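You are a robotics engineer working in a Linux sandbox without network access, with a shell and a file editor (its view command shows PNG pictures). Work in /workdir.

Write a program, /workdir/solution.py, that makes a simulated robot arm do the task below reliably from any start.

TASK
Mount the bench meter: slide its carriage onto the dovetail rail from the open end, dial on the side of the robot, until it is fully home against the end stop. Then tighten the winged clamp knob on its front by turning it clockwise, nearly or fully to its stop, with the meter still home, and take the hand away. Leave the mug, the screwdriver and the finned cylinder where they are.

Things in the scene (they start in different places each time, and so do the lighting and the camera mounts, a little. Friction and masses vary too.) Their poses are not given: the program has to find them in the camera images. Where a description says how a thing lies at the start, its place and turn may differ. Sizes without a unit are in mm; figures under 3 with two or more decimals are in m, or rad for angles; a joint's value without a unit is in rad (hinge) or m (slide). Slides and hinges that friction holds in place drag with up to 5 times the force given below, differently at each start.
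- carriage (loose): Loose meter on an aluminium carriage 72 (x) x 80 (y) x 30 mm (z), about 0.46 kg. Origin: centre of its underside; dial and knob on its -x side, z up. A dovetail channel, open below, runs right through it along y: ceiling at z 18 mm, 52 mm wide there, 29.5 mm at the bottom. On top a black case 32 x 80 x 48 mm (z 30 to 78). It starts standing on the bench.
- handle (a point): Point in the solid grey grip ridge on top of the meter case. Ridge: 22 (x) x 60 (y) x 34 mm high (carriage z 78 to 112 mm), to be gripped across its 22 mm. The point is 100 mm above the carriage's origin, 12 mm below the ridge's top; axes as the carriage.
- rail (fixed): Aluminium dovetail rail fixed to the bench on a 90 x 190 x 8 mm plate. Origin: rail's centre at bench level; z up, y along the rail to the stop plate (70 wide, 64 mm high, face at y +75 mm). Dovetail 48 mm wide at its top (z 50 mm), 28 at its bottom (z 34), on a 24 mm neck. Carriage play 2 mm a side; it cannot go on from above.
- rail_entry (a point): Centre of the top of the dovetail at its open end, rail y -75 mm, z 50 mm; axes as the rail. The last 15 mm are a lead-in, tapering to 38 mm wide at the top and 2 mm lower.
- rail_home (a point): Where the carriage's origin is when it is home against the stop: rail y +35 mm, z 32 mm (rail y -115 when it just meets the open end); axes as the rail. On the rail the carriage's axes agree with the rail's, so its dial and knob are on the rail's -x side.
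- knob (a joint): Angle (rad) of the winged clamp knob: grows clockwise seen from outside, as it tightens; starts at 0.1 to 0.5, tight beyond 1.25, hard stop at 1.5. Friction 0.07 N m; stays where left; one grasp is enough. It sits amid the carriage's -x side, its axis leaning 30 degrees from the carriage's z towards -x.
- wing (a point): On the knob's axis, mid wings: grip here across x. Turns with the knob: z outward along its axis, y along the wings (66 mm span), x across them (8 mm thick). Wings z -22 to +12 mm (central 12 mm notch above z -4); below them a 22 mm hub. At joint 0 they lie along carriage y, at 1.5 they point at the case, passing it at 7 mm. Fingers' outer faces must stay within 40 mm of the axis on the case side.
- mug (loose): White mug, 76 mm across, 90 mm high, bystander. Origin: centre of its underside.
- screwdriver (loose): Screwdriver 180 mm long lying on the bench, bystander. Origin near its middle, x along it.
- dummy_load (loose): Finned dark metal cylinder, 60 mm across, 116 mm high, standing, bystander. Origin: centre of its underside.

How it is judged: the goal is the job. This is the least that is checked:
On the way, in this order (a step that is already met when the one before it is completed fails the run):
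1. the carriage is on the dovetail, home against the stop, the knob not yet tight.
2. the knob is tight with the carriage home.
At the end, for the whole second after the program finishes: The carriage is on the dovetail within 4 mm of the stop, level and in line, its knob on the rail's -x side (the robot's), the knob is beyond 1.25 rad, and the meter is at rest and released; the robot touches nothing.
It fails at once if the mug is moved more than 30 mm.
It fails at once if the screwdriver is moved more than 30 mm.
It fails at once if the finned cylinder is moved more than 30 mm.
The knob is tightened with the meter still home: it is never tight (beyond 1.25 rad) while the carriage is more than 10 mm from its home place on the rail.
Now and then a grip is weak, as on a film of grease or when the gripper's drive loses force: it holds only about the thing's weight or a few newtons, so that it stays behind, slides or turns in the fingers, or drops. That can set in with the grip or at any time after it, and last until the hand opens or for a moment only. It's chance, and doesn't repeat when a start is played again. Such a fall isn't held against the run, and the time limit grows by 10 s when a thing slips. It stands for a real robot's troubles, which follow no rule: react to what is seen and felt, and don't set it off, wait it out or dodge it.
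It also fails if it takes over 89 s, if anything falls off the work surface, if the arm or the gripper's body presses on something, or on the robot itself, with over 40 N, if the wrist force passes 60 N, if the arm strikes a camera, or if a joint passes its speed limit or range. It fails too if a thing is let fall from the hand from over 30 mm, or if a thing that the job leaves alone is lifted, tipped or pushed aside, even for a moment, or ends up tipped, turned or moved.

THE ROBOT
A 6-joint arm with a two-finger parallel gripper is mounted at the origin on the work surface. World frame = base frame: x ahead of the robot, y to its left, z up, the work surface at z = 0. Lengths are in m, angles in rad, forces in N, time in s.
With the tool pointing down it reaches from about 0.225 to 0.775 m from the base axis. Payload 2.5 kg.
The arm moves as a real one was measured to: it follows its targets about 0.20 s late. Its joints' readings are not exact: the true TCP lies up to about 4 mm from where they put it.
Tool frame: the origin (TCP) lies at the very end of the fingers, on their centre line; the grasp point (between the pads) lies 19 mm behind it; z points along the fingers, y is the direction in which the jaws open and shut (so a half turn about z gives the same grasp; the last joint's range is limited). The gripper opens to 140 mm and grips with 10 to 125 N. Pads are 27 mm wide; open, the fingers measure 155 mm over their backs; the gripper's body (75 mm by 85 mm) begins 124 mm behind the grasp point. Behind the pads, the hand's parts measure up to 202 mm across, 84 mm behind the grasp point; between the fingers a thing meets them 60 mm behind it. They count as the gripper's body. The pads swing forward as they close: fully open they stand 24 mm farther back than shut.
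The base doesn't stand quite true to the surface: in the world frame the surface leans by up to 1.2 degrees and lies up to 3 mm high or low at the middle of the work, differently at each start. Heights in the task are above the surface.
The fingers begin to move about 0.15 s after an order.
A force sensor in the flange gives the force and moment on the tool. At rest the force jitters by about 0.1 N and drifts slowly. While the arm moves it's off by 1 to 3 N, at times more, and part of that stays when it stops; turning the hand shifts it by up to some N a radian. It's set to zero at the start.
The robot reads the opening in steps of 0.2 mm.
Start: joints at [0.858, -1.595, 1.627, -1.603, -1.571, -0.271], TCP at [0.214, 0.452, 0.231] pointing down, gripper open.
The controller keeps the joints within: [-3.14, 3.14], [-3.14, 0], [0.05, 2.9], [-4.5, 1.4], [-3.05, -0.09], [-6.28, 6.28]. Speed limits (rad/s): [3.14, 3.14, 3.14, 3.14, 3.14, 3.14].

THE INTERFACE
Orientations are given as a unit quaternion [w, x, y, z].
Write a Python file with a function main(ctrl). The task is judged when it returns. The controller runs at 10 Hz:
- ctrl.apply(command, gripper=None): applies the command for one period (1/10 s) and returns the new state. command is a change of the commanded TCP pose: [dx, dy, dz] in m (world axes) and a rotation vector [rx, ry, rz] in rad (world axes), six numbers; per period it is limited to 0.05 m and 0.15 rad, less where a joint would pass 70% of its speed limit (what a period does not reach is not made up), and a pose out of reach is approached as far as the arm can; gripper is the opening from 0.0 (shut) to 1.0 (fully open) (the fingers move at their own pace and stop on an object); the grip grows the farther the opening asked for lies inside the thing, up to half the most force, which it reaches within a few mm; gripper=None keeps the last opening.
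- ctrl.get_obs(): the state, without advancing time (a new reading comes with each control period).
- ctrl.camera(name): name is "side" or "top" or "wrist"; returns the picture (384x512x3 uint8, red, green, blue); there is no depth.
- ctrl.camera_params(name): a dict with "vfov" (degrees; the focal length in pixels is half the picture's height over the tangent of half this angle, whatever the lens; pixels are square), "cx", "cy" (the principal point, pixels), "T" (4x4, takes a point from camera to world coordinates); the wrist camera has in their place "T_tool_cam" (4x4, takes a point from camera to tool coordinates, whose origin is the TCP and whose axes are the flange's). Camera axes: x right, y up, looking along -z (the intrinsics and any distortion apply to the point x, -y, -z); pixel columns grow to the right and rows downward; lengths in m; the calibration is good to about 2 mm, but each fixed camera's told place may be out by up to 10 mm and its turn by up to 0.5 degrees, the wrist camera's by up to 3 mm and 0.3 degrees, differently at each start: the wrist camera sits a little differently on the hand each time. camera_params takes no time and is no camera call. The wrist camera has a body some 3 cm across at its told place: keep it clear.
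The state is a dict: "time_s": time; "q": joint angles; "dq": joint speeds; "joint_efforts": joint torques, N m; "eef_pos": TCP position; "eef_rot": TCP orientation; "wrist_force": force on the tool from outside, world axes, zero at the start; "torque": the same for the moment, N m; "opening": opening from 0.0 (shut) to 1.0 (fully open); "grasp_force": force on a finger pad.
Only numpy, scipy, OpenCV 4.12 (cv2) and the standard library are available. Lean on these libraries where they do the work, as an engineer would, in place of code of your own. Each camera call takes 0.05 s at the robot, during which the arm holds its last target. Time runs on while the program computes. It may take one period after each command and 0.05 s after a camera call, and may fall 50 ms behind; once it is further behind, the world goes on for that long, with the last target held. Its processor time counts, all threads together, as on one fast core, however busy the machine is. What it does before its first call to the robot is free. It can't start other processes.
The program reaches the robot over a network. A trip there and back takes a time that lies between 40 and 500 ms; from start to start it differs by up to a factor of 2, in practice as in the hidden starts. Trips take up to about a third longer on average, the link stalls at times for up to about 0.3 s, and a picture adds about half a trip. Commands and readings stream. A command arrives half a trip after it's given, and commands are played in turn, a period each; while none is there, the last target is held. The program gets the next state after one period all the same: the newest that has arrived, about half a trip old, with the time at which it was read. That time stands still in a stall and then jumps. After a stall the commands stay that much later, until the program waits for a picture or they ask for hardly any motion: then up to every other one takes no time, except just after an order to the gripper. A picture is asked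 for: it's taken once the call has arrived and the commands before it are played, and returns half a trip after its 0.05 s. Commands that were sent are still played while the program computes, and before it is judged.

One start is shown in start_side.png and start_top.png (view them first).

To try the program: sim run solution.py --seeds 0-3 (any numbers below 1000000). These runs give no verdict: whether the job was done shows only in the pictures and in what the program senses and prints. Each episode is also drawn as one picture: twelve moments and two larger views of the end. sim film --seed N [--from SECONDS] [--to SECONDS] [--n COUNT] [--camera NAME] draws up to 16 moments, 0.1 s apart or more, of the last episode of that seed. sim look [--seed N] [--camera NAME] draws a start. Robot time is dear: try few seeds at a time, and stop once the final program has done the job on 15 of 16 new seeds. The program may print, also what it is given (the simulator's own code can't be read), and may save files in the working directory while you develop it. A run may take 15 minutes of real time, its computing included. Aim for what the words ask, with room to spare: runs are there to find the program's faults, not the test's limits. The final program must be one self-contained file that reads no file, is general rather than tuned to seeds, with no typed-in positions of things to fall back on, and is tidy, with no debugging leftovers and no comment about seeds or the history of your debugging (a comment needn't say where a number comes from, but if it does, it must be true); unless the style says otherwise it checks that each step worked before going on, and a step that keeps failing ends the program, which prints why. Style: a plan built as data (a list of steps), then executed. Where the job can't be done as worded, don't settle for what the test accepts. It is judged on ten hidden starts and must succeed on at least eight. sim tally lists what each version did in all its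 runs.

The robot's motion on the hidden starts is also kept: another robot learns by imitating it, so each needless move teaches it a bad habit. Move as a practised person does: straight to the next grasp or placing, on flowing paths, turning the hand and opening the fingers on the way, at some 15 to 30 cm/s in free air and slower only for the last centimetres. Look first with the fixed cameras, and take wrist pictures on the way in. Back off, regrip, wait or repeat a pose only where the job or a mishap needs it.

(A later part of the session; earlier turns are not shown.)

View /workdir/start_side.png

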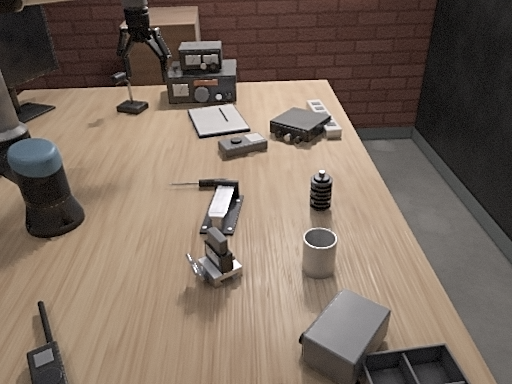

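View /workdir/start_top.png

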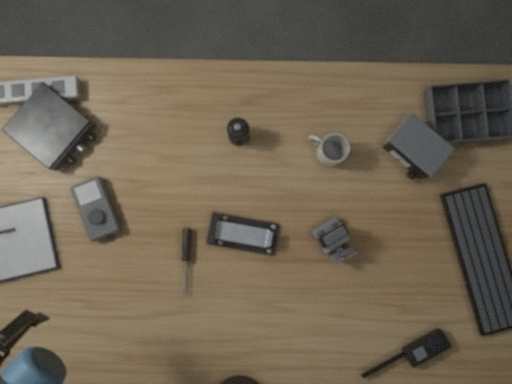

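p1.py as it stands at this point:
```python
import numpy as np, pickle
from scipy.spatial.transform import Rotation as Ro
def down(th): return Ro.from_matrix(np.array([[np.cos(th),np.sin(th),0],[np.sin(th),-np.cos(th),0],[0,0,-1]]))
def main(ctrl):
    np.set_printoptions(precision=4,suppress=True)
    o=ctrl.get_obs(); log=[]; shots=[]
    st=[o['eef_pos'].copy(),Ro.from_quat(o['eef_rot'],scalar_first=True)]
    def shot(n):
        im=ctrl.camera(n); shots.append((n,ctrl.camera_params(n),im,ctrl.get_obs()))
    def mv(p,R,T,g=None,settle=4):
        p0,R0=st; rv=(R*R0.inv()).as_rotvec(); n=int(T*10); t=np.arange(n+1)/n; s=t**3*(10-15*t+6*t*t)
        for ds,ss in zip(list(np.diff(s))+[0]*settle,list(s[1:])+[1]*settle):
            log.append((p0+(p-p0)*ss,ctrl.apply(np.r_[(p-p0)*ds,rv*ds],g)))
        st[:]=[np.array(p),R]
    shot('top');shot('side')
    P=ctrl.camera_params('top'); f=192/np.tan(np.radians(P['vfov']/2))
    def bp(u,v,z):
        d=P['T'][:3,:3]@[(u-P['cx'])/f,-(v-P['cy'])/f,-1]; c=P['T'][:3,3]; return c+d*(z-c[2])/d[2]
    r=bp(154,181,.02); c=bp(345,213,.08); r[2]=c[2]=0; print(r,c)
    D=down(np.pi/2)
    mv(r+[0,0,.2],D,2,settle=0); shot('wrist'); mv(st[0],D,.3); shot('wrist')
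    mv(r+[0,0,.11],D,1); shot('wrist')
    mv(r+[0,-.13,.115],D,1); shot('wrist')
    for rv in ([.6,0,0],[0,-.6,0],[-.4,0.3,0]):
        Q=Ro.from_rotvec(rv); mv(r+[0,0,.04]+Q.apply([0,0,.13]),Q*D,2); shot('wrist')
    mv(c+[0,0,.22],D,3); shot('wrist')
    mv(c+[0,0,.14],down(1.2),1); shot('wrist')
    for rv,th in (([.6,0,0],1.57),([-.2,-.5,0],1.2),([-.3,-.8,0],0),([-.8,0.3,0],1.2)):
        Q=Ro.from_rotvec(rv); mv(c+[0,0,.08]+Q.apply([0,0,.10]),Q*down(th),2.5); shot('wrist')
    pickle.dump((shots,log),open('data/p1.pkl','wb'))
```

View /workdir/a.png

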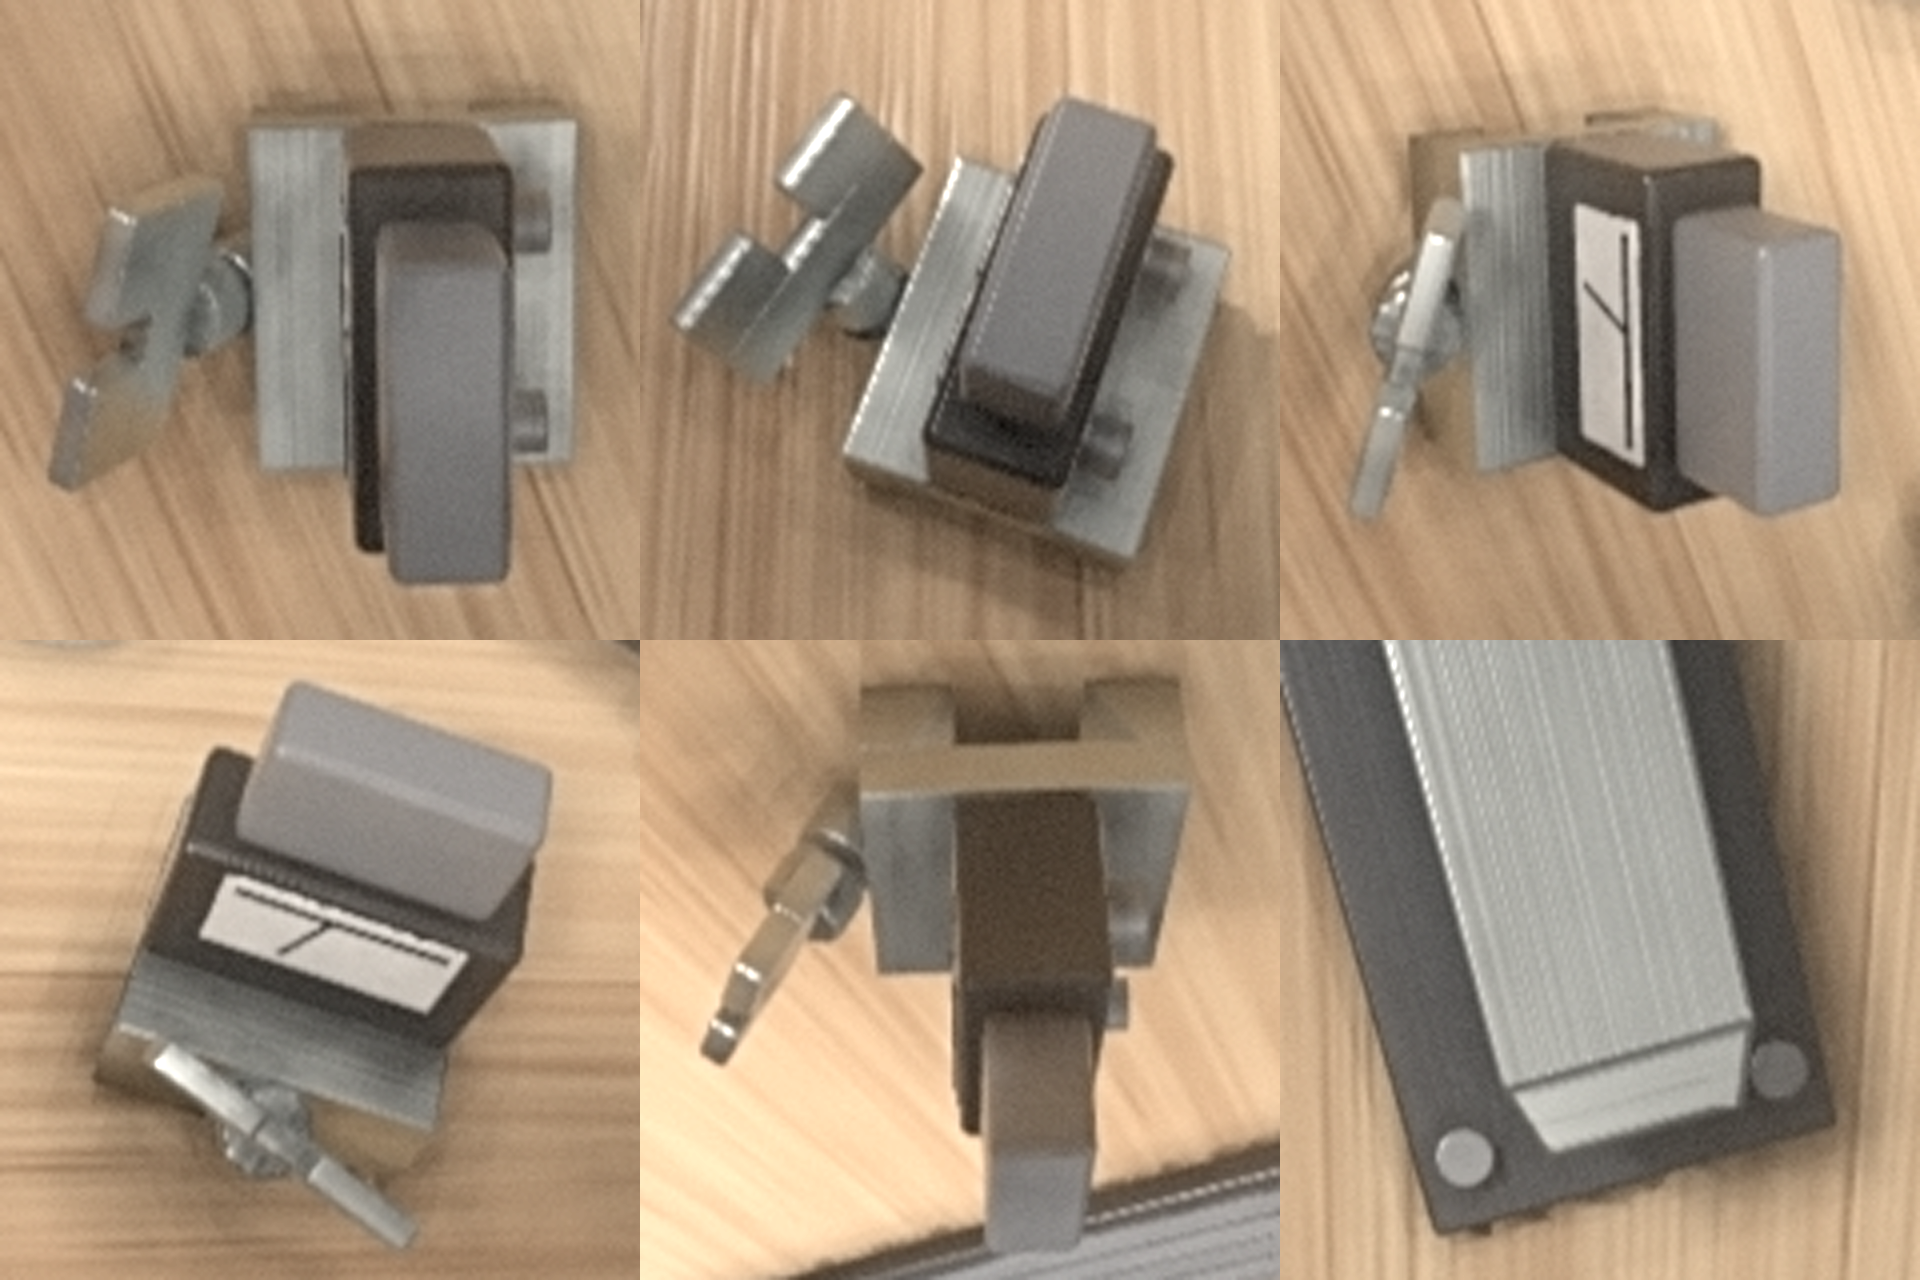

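```bash
cd /workdir; cat > vis.py <<'E'
"""Mount the bench meter on its dovetail rail and tighten the clamp knob.

Solid models of the rail and the meter are fitted to the edges in the camera
pictures; one Kalman filter holds their poses together with the errors of the
bench, the cameras and the arm. The job itself is the list PLAN at the end.
Units are m, rad, N and s, except where a line says mm.
"""
from collections import Counter, namedtuple
from itertools import combinations, product

import cv2
import numpy as np
from scipy.interpolate import BSpline
from scipy.linalg import block_diag
from scipy.ndimage import maximum_filter
from scipy.optimize import approx_fprime
from scipy.spatial import ConvexHull
from scipy.spatial.transform import Rotation

cv2.setNumThreads(1)
MM = 1e-3


class StepFailed(Exception):
    """A step did not have its effect; the message says why."""


# ---------------------------------------------------------------- geometry

def pose(position=(0, 0, 0), rotvec=(0, 0, 0)):
    T = np.eye(4)
    T[:3, :3] = cv2.Rodrigues(np.array(rotvec, float))[0]
    T[:3, 3] = position
    return T


def pose_vector(T):
    return np.r_[T[:3, 3], Rotation.from_matrix(T[:3, :3]).as_rotvec()]


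def relative(A, B):
    """Pose B in the frame A."""
    return np.linalg.solve(A, B)


def transform(T, points):
    return np.asarray(points) @ T[:3, :3].T + T[:3, 3]


def unit(v):
    return v / (np.linalg.norm(v, axis=-1, keepdims=True) + 1e-12)


class Solid:
    """A convex part, given by its corners in mm, with points along its edges.

    `shade` is its rough brightness; `radius` (mm) is the rounding of its edges.
    """

    def __init__(self, corners, shade=0.0, radius=0.0, spacing=5.0):
        self.corners = np.array(corners, float) * MM
        self.shade, self.radius = shade, radius * MM
        self.planes = np.unique(ConvexHull(self.corners).equations.round(7), axis=0)
        on_face = np.abs(self.height(self.corners)) < 1e-6
        points, tangents, faces = [], [], []
        for i, j in combinations(range(len(self.corners)), 2):
            shared = np.flatnonzero(on_face[i] & on_face[j])
            if len(shared) == 2:
                edge = self.corners[j] - self.corners[i]
                n = max(1, int(np.linalg.norm(edge) / (spacing * MM)) - 1)
                points += [self.corners[i] + edge * (k + 1) / (n + 1) for k in range(n)]
                tangents += [unit(edge)] * n
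                faces += [shared] * n
        self.points, self.tangents = np.array(points), np.array(tangents)
        self.faces = np.array(faces)

    def height(self, points):
        """Height of the points above each face."""
        return points @ self.planes[:, :3].T + self.planes[:, 3]

    def edges_from(self, eye):
        """Points and tangents of the edges that show from `eye`."""
        facing = (self.height(eye) > 0)[self.faces].sum(1)
        outward = self.planes[self.faces, :3].sum(1)
        graze = unit(np.cross(self.tangents, self.points - eye))
        graze *= np.sign((graze * outward).sum(1, keepdims=True))
        points = self.points + self.radius * (graze - outward)
        shown = facing == 1 if self.radius else facing >= 1
        shown &= np.linalg.norm(outward, axis=1) < 1.9
        return points[shown], self.tangents[shown]

    def hides(self, eye, points, margin=-0.2 * MM):
        """Whether the line from each point to `eye` passes through the part."""
        start = self.height(points) - margin
        rise = self.height(eye) - margin - start
        crossing = -start / np.where(rise == 0, 1e-12, rise)
        enter = np.where(rise < 0, crossing, 0).max(1).clip(0)
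        return enter < np.where(rise >= 0, crossing, 1).min(1)


def box(x, y, z, shade=0.0, radius=0.0):
    """A box; each side is a (low, high) pair or a width about zero, in mm."""
    sides = [(-s / 2, s / 2) if np.isscalar(s) else s for s in (x, y, z)]
    return Solid(list(product(*sides)), shade, radius)


def mirrored(corners):
    return [(side * x, y, z) for x, y, z in corners for side in (-1, 1)]


DARK, GREY, BRIGHT = 0.3, 0.7, 1.0
SHAPES = {
    "rail": [
        box(90, 190, (0, 8), DARK),
        Solid(mirrored([(24, 75, 50), (14, 75, 34), (24, -60, 50), (14, -60, 34),
                        (19, -75, 48), (10.25, -75, 34)]), BRIGHT),
        box(70, (75, 85), (8, 64), DARK),
    ],
    "meter": [
        box(72, 80, (0, 30), GREY),
        box(32, 80, (30, 78), DARK, radius=3),
        box(22, 60, (78, 112), GREY, radius=3),
    ],
    "knob": [
        box(8, (-33, -6), (-22, 12), GREY, radius=2),
        box(8, (6, 33), (-22, 12), GREY, radius=2),
        box(8, 20, (-22, -4), GREY, radius=2),
    ],
}
WING = pose((-60 * MM, 0, 60 * MM), (0, -np.pi / 6, 0))  # on the meter, knob at 0


def wing_pose(meter, angle):
    return meter @ WING @ pose(rotvec=(0, 0, -angle))


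# ---------------------------------------------------------------- pictures

class Picture:
    """A camera image with its calibration and the robot's state."""

    def __init__(self, name, params, rgb, tool, gap):
        self.name, self.tool, self.gap = name, tool, gap
        self.mount = np.array(params["T_tool_cam" if name == "wrist" else "T"])
        self.focal = rgb.shape[0] / 2 / np.tan(np.radians(params["vfov"]) / 2)
        self.centre = np.array([params["cx"], params["cy"]])
        self.size = np.array(rgb.shape[1::-1])
        rgb = rgb.astype(np.float32)
        light = rgb.mean(2)
        warmth = cv2.GaussianBlur((rgb[..., 0] - rgb[..., 2]) / (light + 20), (0, 0), 0.8)
        wood = warmth > np.percentile(warmth[::4, ::4], 50)
        # Both are 1 on the wooden bench; warmth is near 0 on grey and black things.
        self.light = light / np.median(light[wood][::16])
        self.warmth = warmth / np.median(warmth[wood][::16])
        self.colour = np.dstack([cv2.GaussianBlur(self.light, (0, 0), 0.7), 0.6 * self.warmth])

    def project(self, points):
        """Pixels of points given in the camera's frame."""
        return self.centre + self.focal * points[..., :2] * (-1, 1) / points[..., 2:]

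    def edge_strength(self, pixels, normals, offsets):
        """Change of colour across each edge, at the offsets along its normal."""
        along = normals[:, None, None, ::-1] * (1, -1) * np.arange(-2, 3)[:, None, None]
        grid = pixels[:, None, None] + along + normals[:, None, None] * offsets[:, None]
        sides = []
        for side in (-0.5, 0.5):
            at = (grid + side * normals[:, None, None]).astype(np.float32)
            values = cv2.remap(self.colour, at.reshape(-1, len(offsets), 2), None,
                               cv2.INTER_CUBIC, borderMode=cv2.BORDER_REPLICATE)
            sides.append(values.reshape(grid.shape).mean(1))
        return np.linalg.norm(sides[1] - sides[0], axis=-1)

    def find_edges(self, pixels, normals, reach):
        """Offset to the likeliest edge within `reach` pixels, and whether there is one."""
        offsets = np.linspace(-reach, reach, 25)
        strength = self.edge_strength(pixels, normals, offsets)
        left, mid, right = strength[:, :-2], strength[:, 1:-1], strength[:, 2:]
        peak = (mid > left) & (mid >= right) & (mid > 0.035)
        merit = peak * np.minimum(mid, 0.2) * np.exp(-1.5 * (offsets[1:-1] / reach) ** 2)
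        best = np.arange(len(pixels)), merit.argmax(1)
        between = (right - left)[best] / np.maximum(2 * (2 * mid - left - right)[best], 1e-9)
        return offsets[1:-1][best[1]] + between * (offsets[1] - offsets[0]), peak[best]

    def best_shift(self, pixels, normals, reach):
        """The shift, up to `reach` pixels, that best lays an outline on the edges."""
        gx, gy = (np.pad(cv2.Sobel(self.colour, -1, *d, scale=1 / 8),
                         ((reach, reach), (reach, reach), (0, 0))) for d in ((1, 0), (0, 1)))
        score = 0
        for (u, v), (nx, ny) in zip(pixels.round().astype(int), normals.tolist()):
            window = np.s_[v:v + 2 * reach + 1, u:u + 2 * reach + 1]
            across = nx * gx[window] + ny * gy[window]
            score = score + np.minimum(np.hypot(across[..., 0], across[..., 1]), 0.15)
        return np.array(cv2.minMaxLoc(cv2.GaussianBlur(score, (0, 0), 1))[3]) - reach
E
cat > cal.py <<'E'
from vis import *
import pickle
from scipy.optimize import least_squares
np.set_printoptions(precision=4,suppress=True,linewidth=150)
s,l=pickle.load(open('data/p1.pkl','rb'))
def tool(o):
    T=np.eye(4);T[:3,3]=o['eef_pos'];T[:3,:3]=Rotation.from_quat(o['eef_rot'],scalar_first=True).as_matrix();return T
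P=[Picture(n,p,im,tool(o),.14) for n,p,im,o in s]
def tri(obs):
    f=lambda X:np.concatenate([P[i].project(transform(np.linalg.inv(P[i].tool@P[i].mount),X))-uv for i,uv in obs])
    r=least_squares(f,[.5,-.2,0]); return r.x,np.abs(r.fun).max()
org={7:(255,215,0,0),8:(250,225,640,0),9:(250,205,1280,0),10:(270,215,0,640),11:(260,175,640,640)}
def z(i,x,y): u,v,a,b=org[i]; return i+3,np.array([u-80+(x-a+.5)/4-.5,v-80+(y-b+.5)/4-.5])
if __name__=='__main__':
  print(tri([z(7,108,258),z(8,815,142),z(9,1428,273),z(10,200,1090)]))
  print(tri([z(7,72,432),z(8,713,280),z(9,1378,462),z(10,362,1200)]))
  print(tri([z(7,248,125),z(8,958,158),z(9,1462,153),z(10,118,1025),z(11,862,795)]))
  print(tri([z(7,260,468),z(8,843,455),z(9,1478,470),z(10,435,1128),z(11,878,972)]))
  print(tri([z(7,577,120),z(8,1230,248),z(11,1190,788)]))
  print(tri([z(7,573,460),z(8,1135,557),z(11,1153,968)]))
  for o in ([(4,(261,291)),(5,(261,149)),(6,(262,289)),(7,(245,266))],[(4,(333,272)),(5,(340,127)),(6,(331,269)),(8,(329,233))],[(4,(218,149)),(6,(226,162)),(7,(212,144))],[(4,(297,127)),(8,(297,120))]): print(tri(o))
E
python3 cal.py
```

```text
(array([ 0.4788, -0.2684,  0.0651]), np.float64(3.2077094411391727))
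(array([ 0.4556, -0.3015,  0.0615]), np.float64(3.1527144925278208))
(array([ 0.5098, -0.2595,  0.0322]), np.float64(2.489764019020896))
(array([ 0.4832, -0.3344,  0.0321]), np.float64(2.781952742356623))
(array([ 0.5768, -0.2847,  0.0321]), np.float64(1.251536373725628))
(array([ 0.5506, -0.3595,  0.0323]), np.float64(1.3689304046969255))
(array([0.6033, 0.1276, 0.012 ]), np.float64(1.0596480881662274))
(array([0.6687, 0.1463, 0.012 ]), np.float64(1.066055136157388))
(array([0.5672, 0.2581, 0.011 ]), np.float64(0.83979762096061))
(array([0.632 , 0.2768, 0.0139]), np.float64(0.038003274939228504))
```

```bash
cd /workdir; cat > cal2.py <<'E'
from cal import *
import vis
W=P[3:]
# rail6 meter6 knob wing(x,z) cam6 k1 f, per-picture 6
x=np.r_[.6185,.2155,.002,0,0,.28, .5301,-.3095,.002,0,0,-.356,.3,-.062,.051,np.zeros(8),np.zeros(6*len(W))]
x0=x.copy(); sig=np.r_[np.ones(15),[.002]*3,[.004]*3,.1,.02,np.tile([.0007]*3+[.001]*3,len(W))]
def poses(x,i):
    p=W[i]; C=np.linalg.inv(p.tool@pose(x[23+6*i:26+6*i],x[26+6*i:29+6*i])@p.mount@pose(x[15:18],x[18:21]))
    if i<6: return {'rail':C@pose(x[:3],x[3:6])}
    M=C@pose(x[6:9],x[9:12])
    return {'meter':M,'knob':M@pose((x[13],0,x[14]),(0,-np.pi/6,0))@pose(rotvec=(0,0,-x[12]))}
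def proj(x,p,X):
    q=(p.project(X)-p.centre)/p.focal; return p.centre+p.focal*(1+x[22])*q*(1+x[21]*(q*q).sum(1,keepdims=True))
for reach in (8,6,4,3,2,2,2):
    M=[];ims=[]
    for i,p in enumerate(W):
        T=poses(x,i); im=cv2.resize(s[3+i][2][...,::-1],None,fx=4,fy=4,interpolation=cv2.INTER_CUBIC); al=[]
        for b in T:
            eye=np.linalg.inv(T[b])[:3,3]
            pts,tan=map(np.vstack,zip(*[q.edges_from(eye) for q in SHAPES[b]]))
            ok=np.ones(len(pts),bool)
            for c in T:
                for q in SHAPES[c]: ok&=~q.hides(np.linalg.inv(T[c])[:3,3],transform(relative(T[c],T[b]),pts),-.0002-q.radius*.4)
            pts,tan=pts[ok],tan[ok]
            uv=proj(x,p,transform(T[b],pts)); n=unit(proj(x,p,transform(T[b],pts+tan*.001))-uv)[:,::-1]*(1,-1)
            d,ok=p.find_edges(uv,n,reach); ok&=((uv>5)&(uv<p.size-5)).all(1); t=uv+n*d[:,None]
            M.append((i,b,pts[ok],n[ok],t[ok])); al.append(uv[ok])
            for a in uv: cv2.circle(im,tuple((a*4+1.5).round().astype(int).tolist()),2,(0,255,0),-1)
            for a in t[ok]: cv2.circle(im,tuple((a*4+1.5).round().astype(int).tolist()),1,(0,0,255),-1)
        ims.append(cv2.getRectSubPix(im,(640,640 if i>5 else 900),tuple(np.vstack(al).mean(0)*4)))
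    def res(x):
        r=np.concatenate([((proj(x,W[i],transform(poses(x,i)[b],pts))-t)*n).sum(1) for i,b,pts,n,t in M])
        return np.r_[np.sign(r)*.5*np.sqrt(np.log1p((r/.5)**2)),(x-x0)/sig]
    r=least_squares(res,x,x_scale=np.minimum(sig,.01),max_nfev=10);x=r.x
    print(reach,r.cost,len(r.fun),x[:23])
print(x[23:].reshape(-1,6))
for n,k in (('a',0),('b',6)): cv2.imwrite(n+'.png',np.vstack([np.hstack(ims[i:i+3]) for i in (k,k+3)]))
for q in ([0.6033,0.1276,0.012],[0.6687,0.1463,0.012],[0.5672,0.2581,0.011],[0.632,0.2768,0.0139]): print(transform(np.linalg.inv(pose(x[:3],x[3:6])),q))
E
python3 cal2.py
```

View /workdir/a.png

View /workdir/b.png

```text
8 495.21780963317775 2584 [ 0.6169  0.2158  0.0016  0.0335 -0.0035  0.2695  0.5318 -0.3086  0.0023 -0.0085  0.0155 -0.3476  0.3205 -0.0631  0.0525  0.0021  0.003   0.0012
 -0.0028  0.0011 -0.0024  0.2465 -0.0084]
6 368.80411713235355 2615 [ 0.6161  0.2153  0.0004  0.0286  0.0148  0.2705  0.5319 -0.3085  0.0024 -0.0091  0.014  -0.3484  0.3204 -0.0631  0.053   0.0019  0.0031  0.0024
 -0.003   0.0002 -0.0032  0.1977 -0.0044]
4 297.9486587335623 2574 [ 0.616   0.2151  0.0002  0.0274  0.0176  0.27    0.532  -0.3085  0.0025 -0.0083  0.0132 -0.3491  0.32   -0.0631  0.0531  0.0018  0.003   0.0026
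 -0.0029 -0.0002 -0.0041  0.1814 -0.0034]
3 258.1259031519394 2528 [ 0.6161  0.2151  0.0002  0.0274  0.0175  0.2692  0.5321 -0.3084  0.0025 -0.0072  0.0121 -0.349   0.3195 -0.0631  0.0532  0.0016  0.0031  0.0024
 -0.0031 -0.001  -0.0045  0.1824 -0.0034]
2 209.13442745342175 2441 [ 0.6161  0.2151  0.0002  0.0281  0.0177  0.2696  0.5322 -0.3084  0.0025 -0.0058  0.0119 -0.3483  0.3198 -0.0632  0.0532  0.0015  0.0029  0.0025
 -0.0026 -0.0014 -0.0043  0.1914 -0.0031]
2 203.92580081153423 2432 [ 0.6162  0.2151  0.0002  0.0287  0.0184  0.2691  0.5322 -0.3083  0.0025 -0.0048  0.0117 -0.3482  0.3196 -0.0631  0.0533  0.0015  0.0027  0.0025
 -0.002  -0.0016 -0.0045  0.1879 -0.0027]
2 204.03797640264645 2436 [ 0.6162  0.2151  0.0002  0.0286  0.0192  0.2689  0.5323 -0.3084  0.0025 -0.0051  0.0115 -0.3482  0.3198 -0.0631  0.0533  0.0014  0.0027  0.0024
 -0.002  -0.0018 -0.0045  0.1895 -0.0029]
[[-0.     -0.0002  0.0005  0.0001 -0.      0.0002]
 [-0.0003  0.     -0.0001 -0.     -0.0002 -0.0001]
 [ 0.0002  0.0001 -0.0003 -0.0001  0.0001  0.0002]
 [-0.0002 -0.0005 -0.0008  0.0004 -0.0001 -0.0001]
 [ 0.0006 -0.0003  0.0001  0.0003 -0.0001  0.0006]
 [ 0.0001  0.0009 -0.0002 -0.0007 -0.     -0.0006]
 [ 0.0002 -0.0005  0.      0.0003  0.0001  0.0001]
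 [-0.0001  0.0002 -0.0002 -0.0001 -0.0001 -0.    ]
 [ 0.0004 -0.0002  0.0005  0.0001  0.0003 -0.    ]
 [ 0.0001 -0.0005  0.0004  0.     -0.     -0.    ]
 [-0.0001  0.     -0.0003 -0.0001  0.0001  0.0002]
 [-0.0006  0.0013  0.0001 -0.0003 -0.0002 -0.0001]]
[-0.0359 -0.0806  0.0137]
[ 0.0321 -0.0799  0.0147]
[-0.0359  0.0547  0.0085]
[0.0314 0.0556 0.0124]
```

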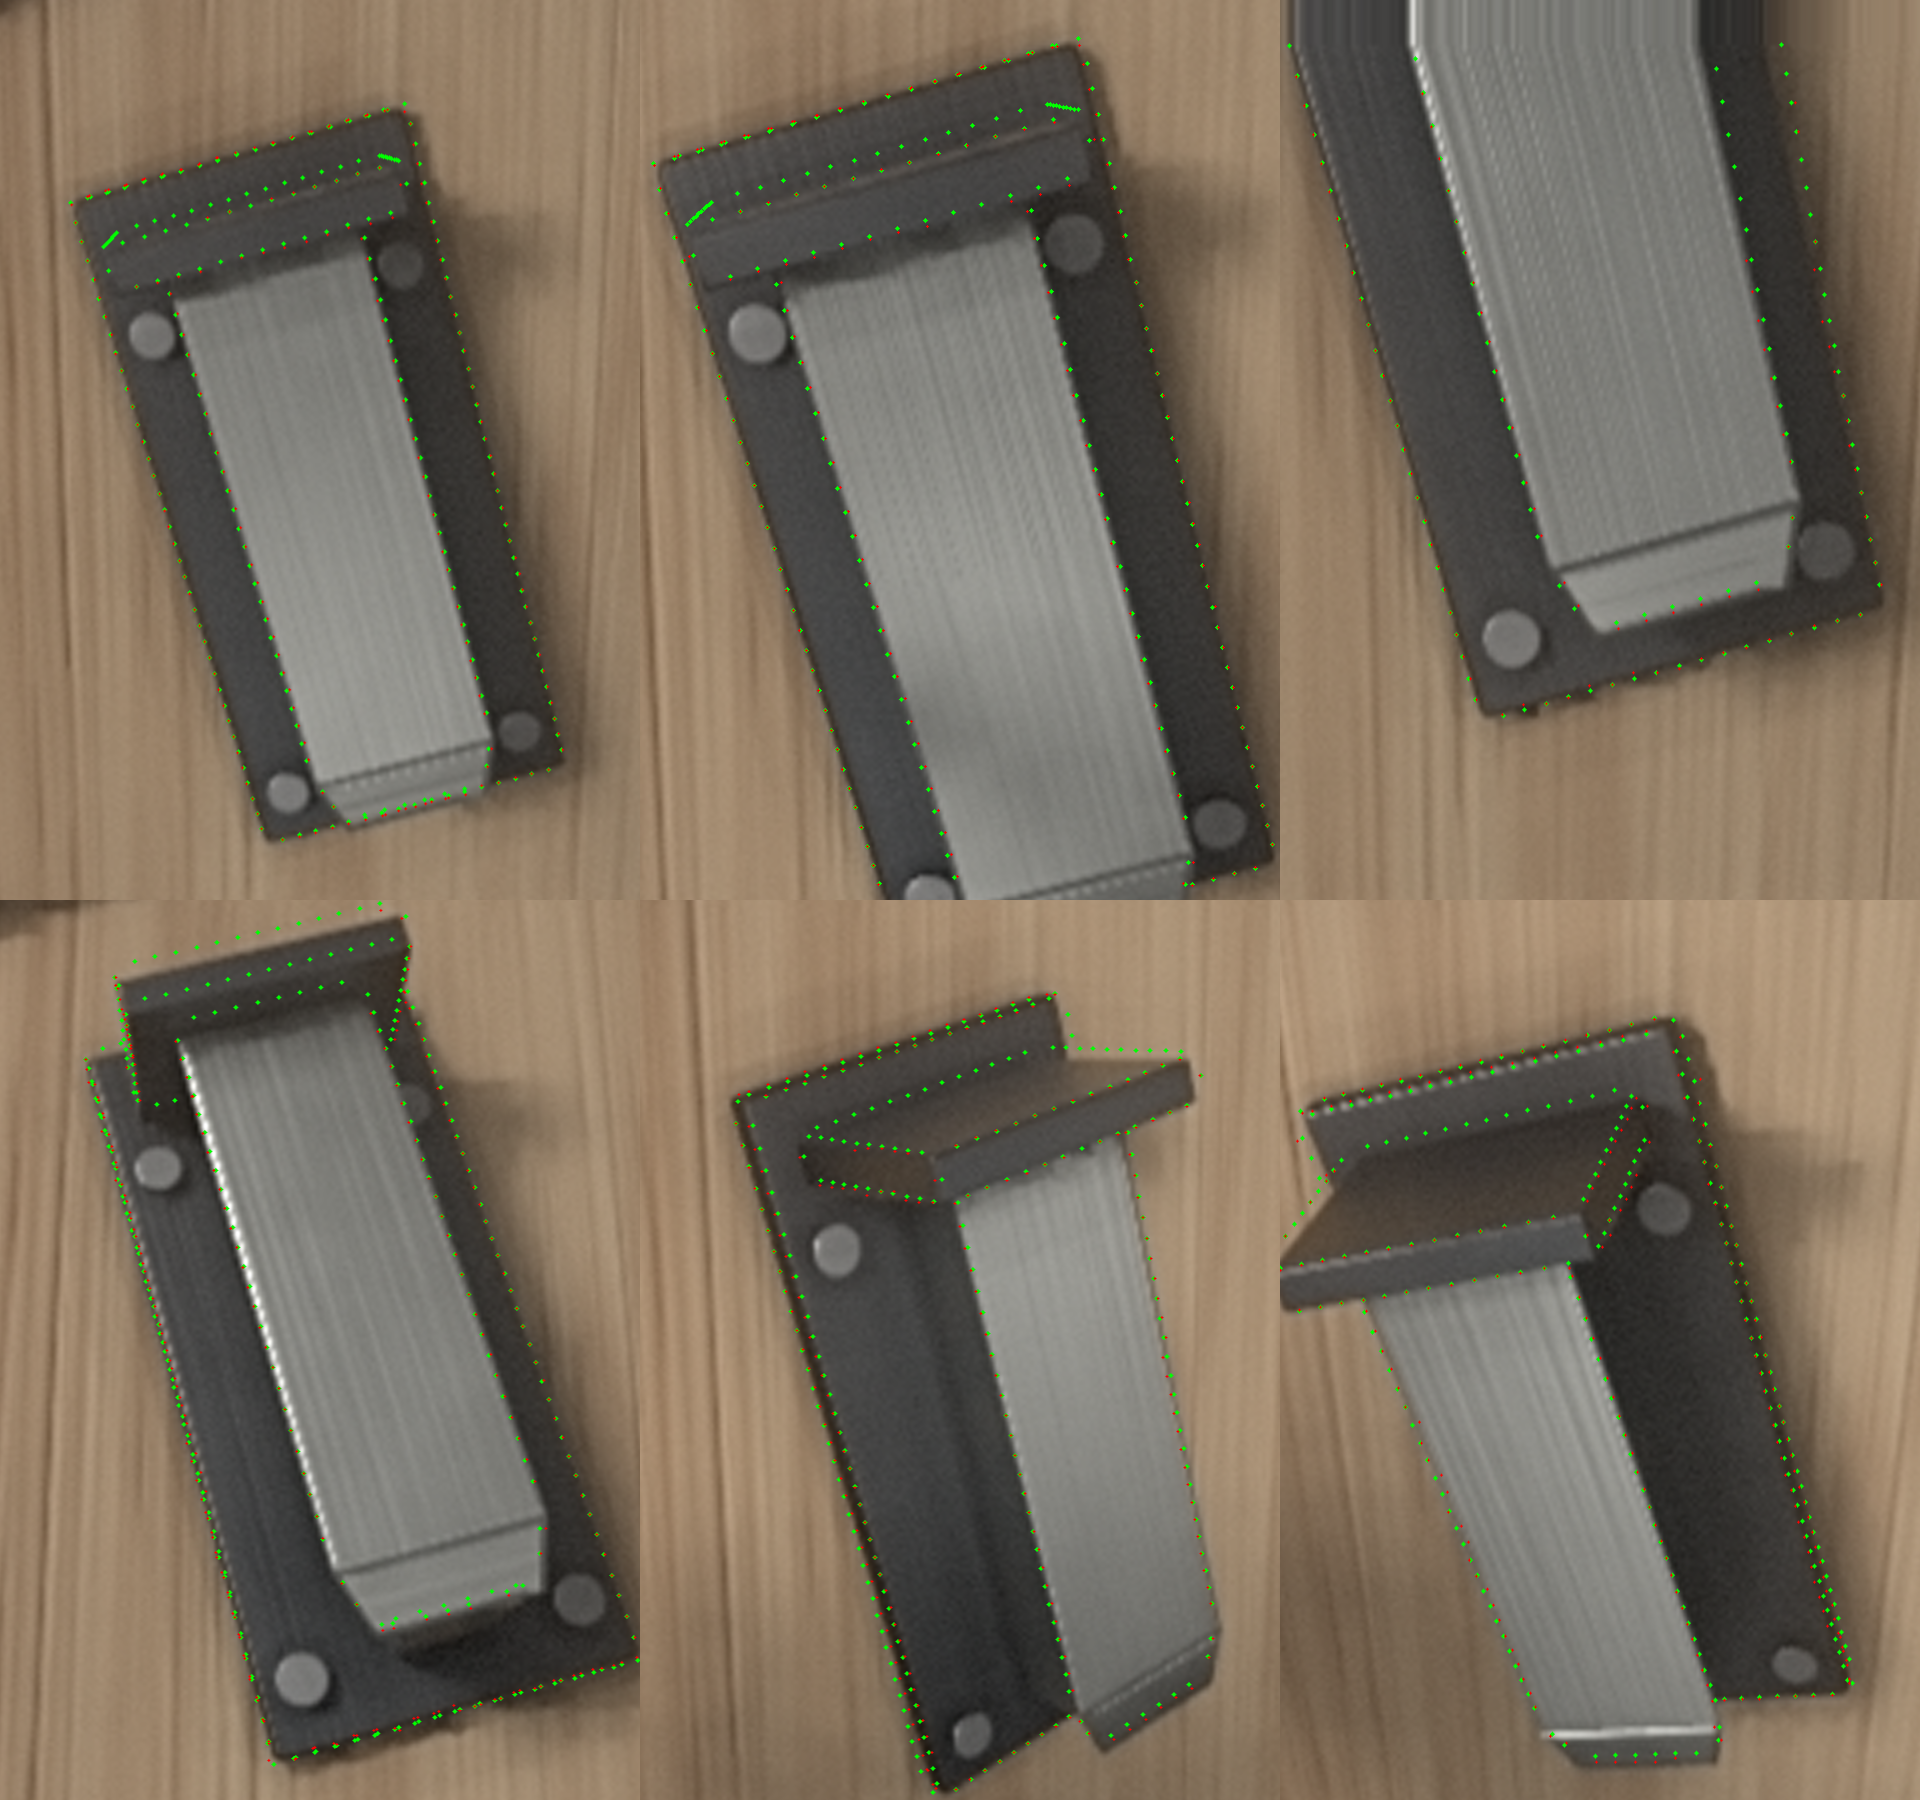

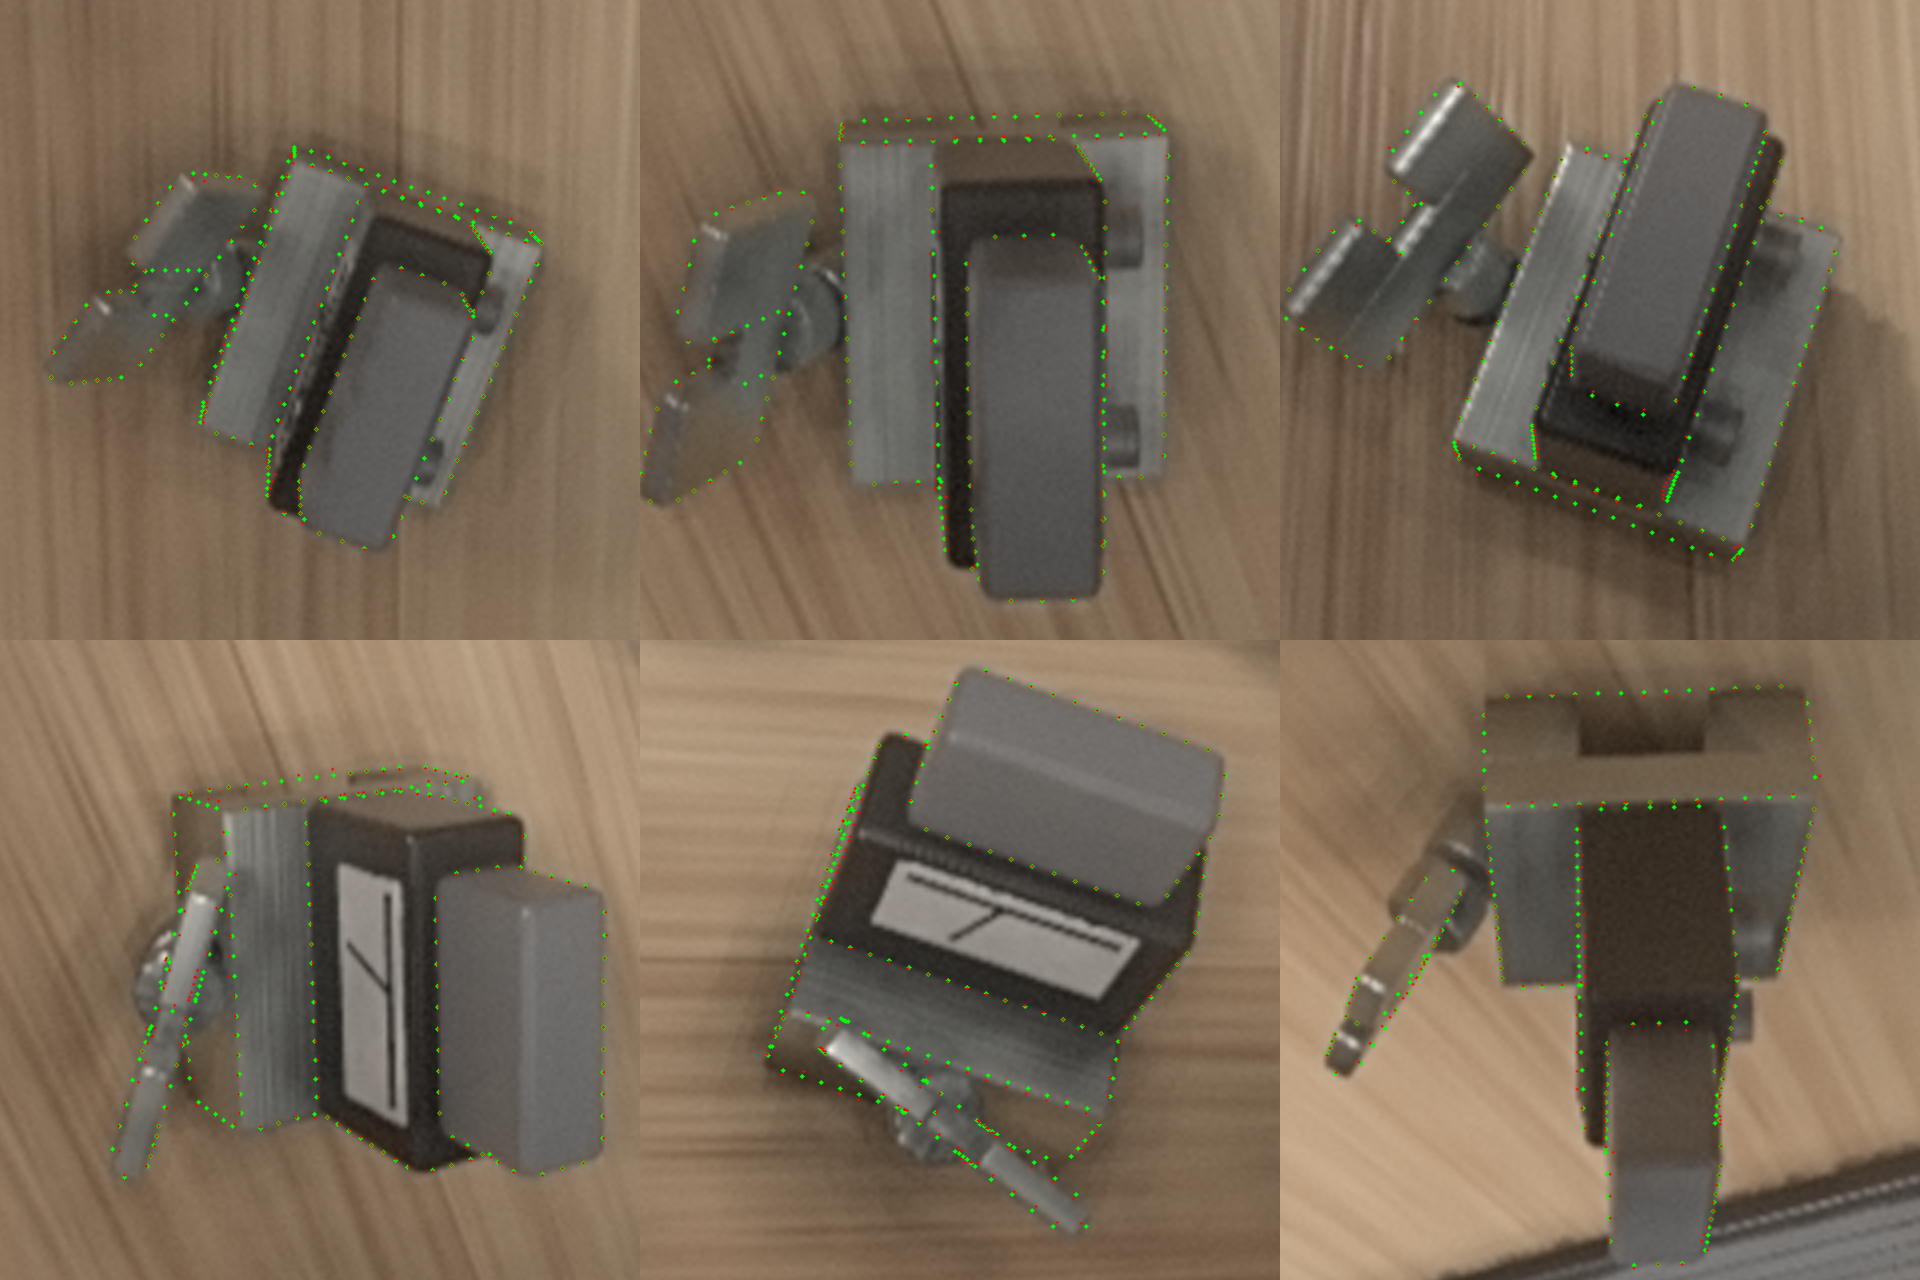

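```bash
cd /workdir; for off in 4 5 6; do for th in 85 ; do sed -i -E "s/box\(90, [^D]*DARK/box(90, ($off-95, $off+95), (0, 8), DARK/" vis.py; echo off $off; python3 cal2.py | grep -A1 '^2 ' | tail -2; done; done;  sed -i -E "s/box\(90, [^D]*DARK/box(90, (-90, 100), (0, 8), DARK/" vis.py; python3 cal2.py | tail -16
```

View /workdir/a.png

```text
off 4
2 174.41210071793347 2509 [ 0.6171  0.212   0.     -0.0019  0.0124  0.2706  0.5322 -0.3083  0.0023 -0.0019  0.0123 -0.3463  0.3218 -0.0631  0.0535  0.0023  0.0012  0.0007
  0.002   0.0009 -0.0026  0.0029 -0.0021]
off 5
2 186.12226491125944 2511 [ 0.6171  0.2111  0.0003 -0.0076  0.0135  0.2727  0.5322 -0.3085  0.0021 -0.001   0.0127 -0.3454  0.3213 -0.0631  0.0535  0.0024  0.0005  0.0007
  0.0032  0.001  -0.0013 -0.0076 -0.0012]
off 6
2 185.2293272229856 2477 [ 0.6176  0.2102 -0.0001 -0.0089  0.0145  0.2695  0.5324 -0.3087  0.0021 -0.0014  0.0115 -0.3481  0.3215 -0.0631  0.0535  0.0025  0.0008  0.0015
  0.0023  0.0006 -0.0045  0.0118  0.0013]
[[-0.0004 -0.0001  0.0001  0.0001 -0.      0.0001]
 [ 0.0001 -0.0002  0.0001  0.0001  0.0001  0.0002]
 [-0.0005  0.0002 -0.0001 -0.0001  0.     -0.0002]
 [ 0.0002 -0.0005  0.0004  0.0002  0.0002 -0.0002]
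 [-0.0003 -0.0004 -0.0001  0.0001 -0.0001 -0.0003]
 [ 0.0004  0.0008 -0.0009 -0.0001  0.0001  0.0004]
 [ 0.0001 -0.0005 -0.0001  0.0002 -0.      0.0001]
 [ 0.0001  0.0001  0.     -0.0001 -0.0001 -0.    ]
 [ 0.0004 -0.0002  0.0005  0.0001  0.0003 -0.    ]
 [ 0.0002 -0.0006  0.0003  0.0001  0.      0.    ]
 [ 0.0001  0.0003 -0.0004 -0.0001  0.0001  0.0002]
 [-0.0004  0.0014  0.0003 -0.0004 -0.0002 -0.0002]]
[-0.036  -0.0767  0.0107]
[ 0.0321 -0.0763  0.0117]
[-0.0356  0.0587  0.0105]
[0.0318 0.0592 0.0144]
```

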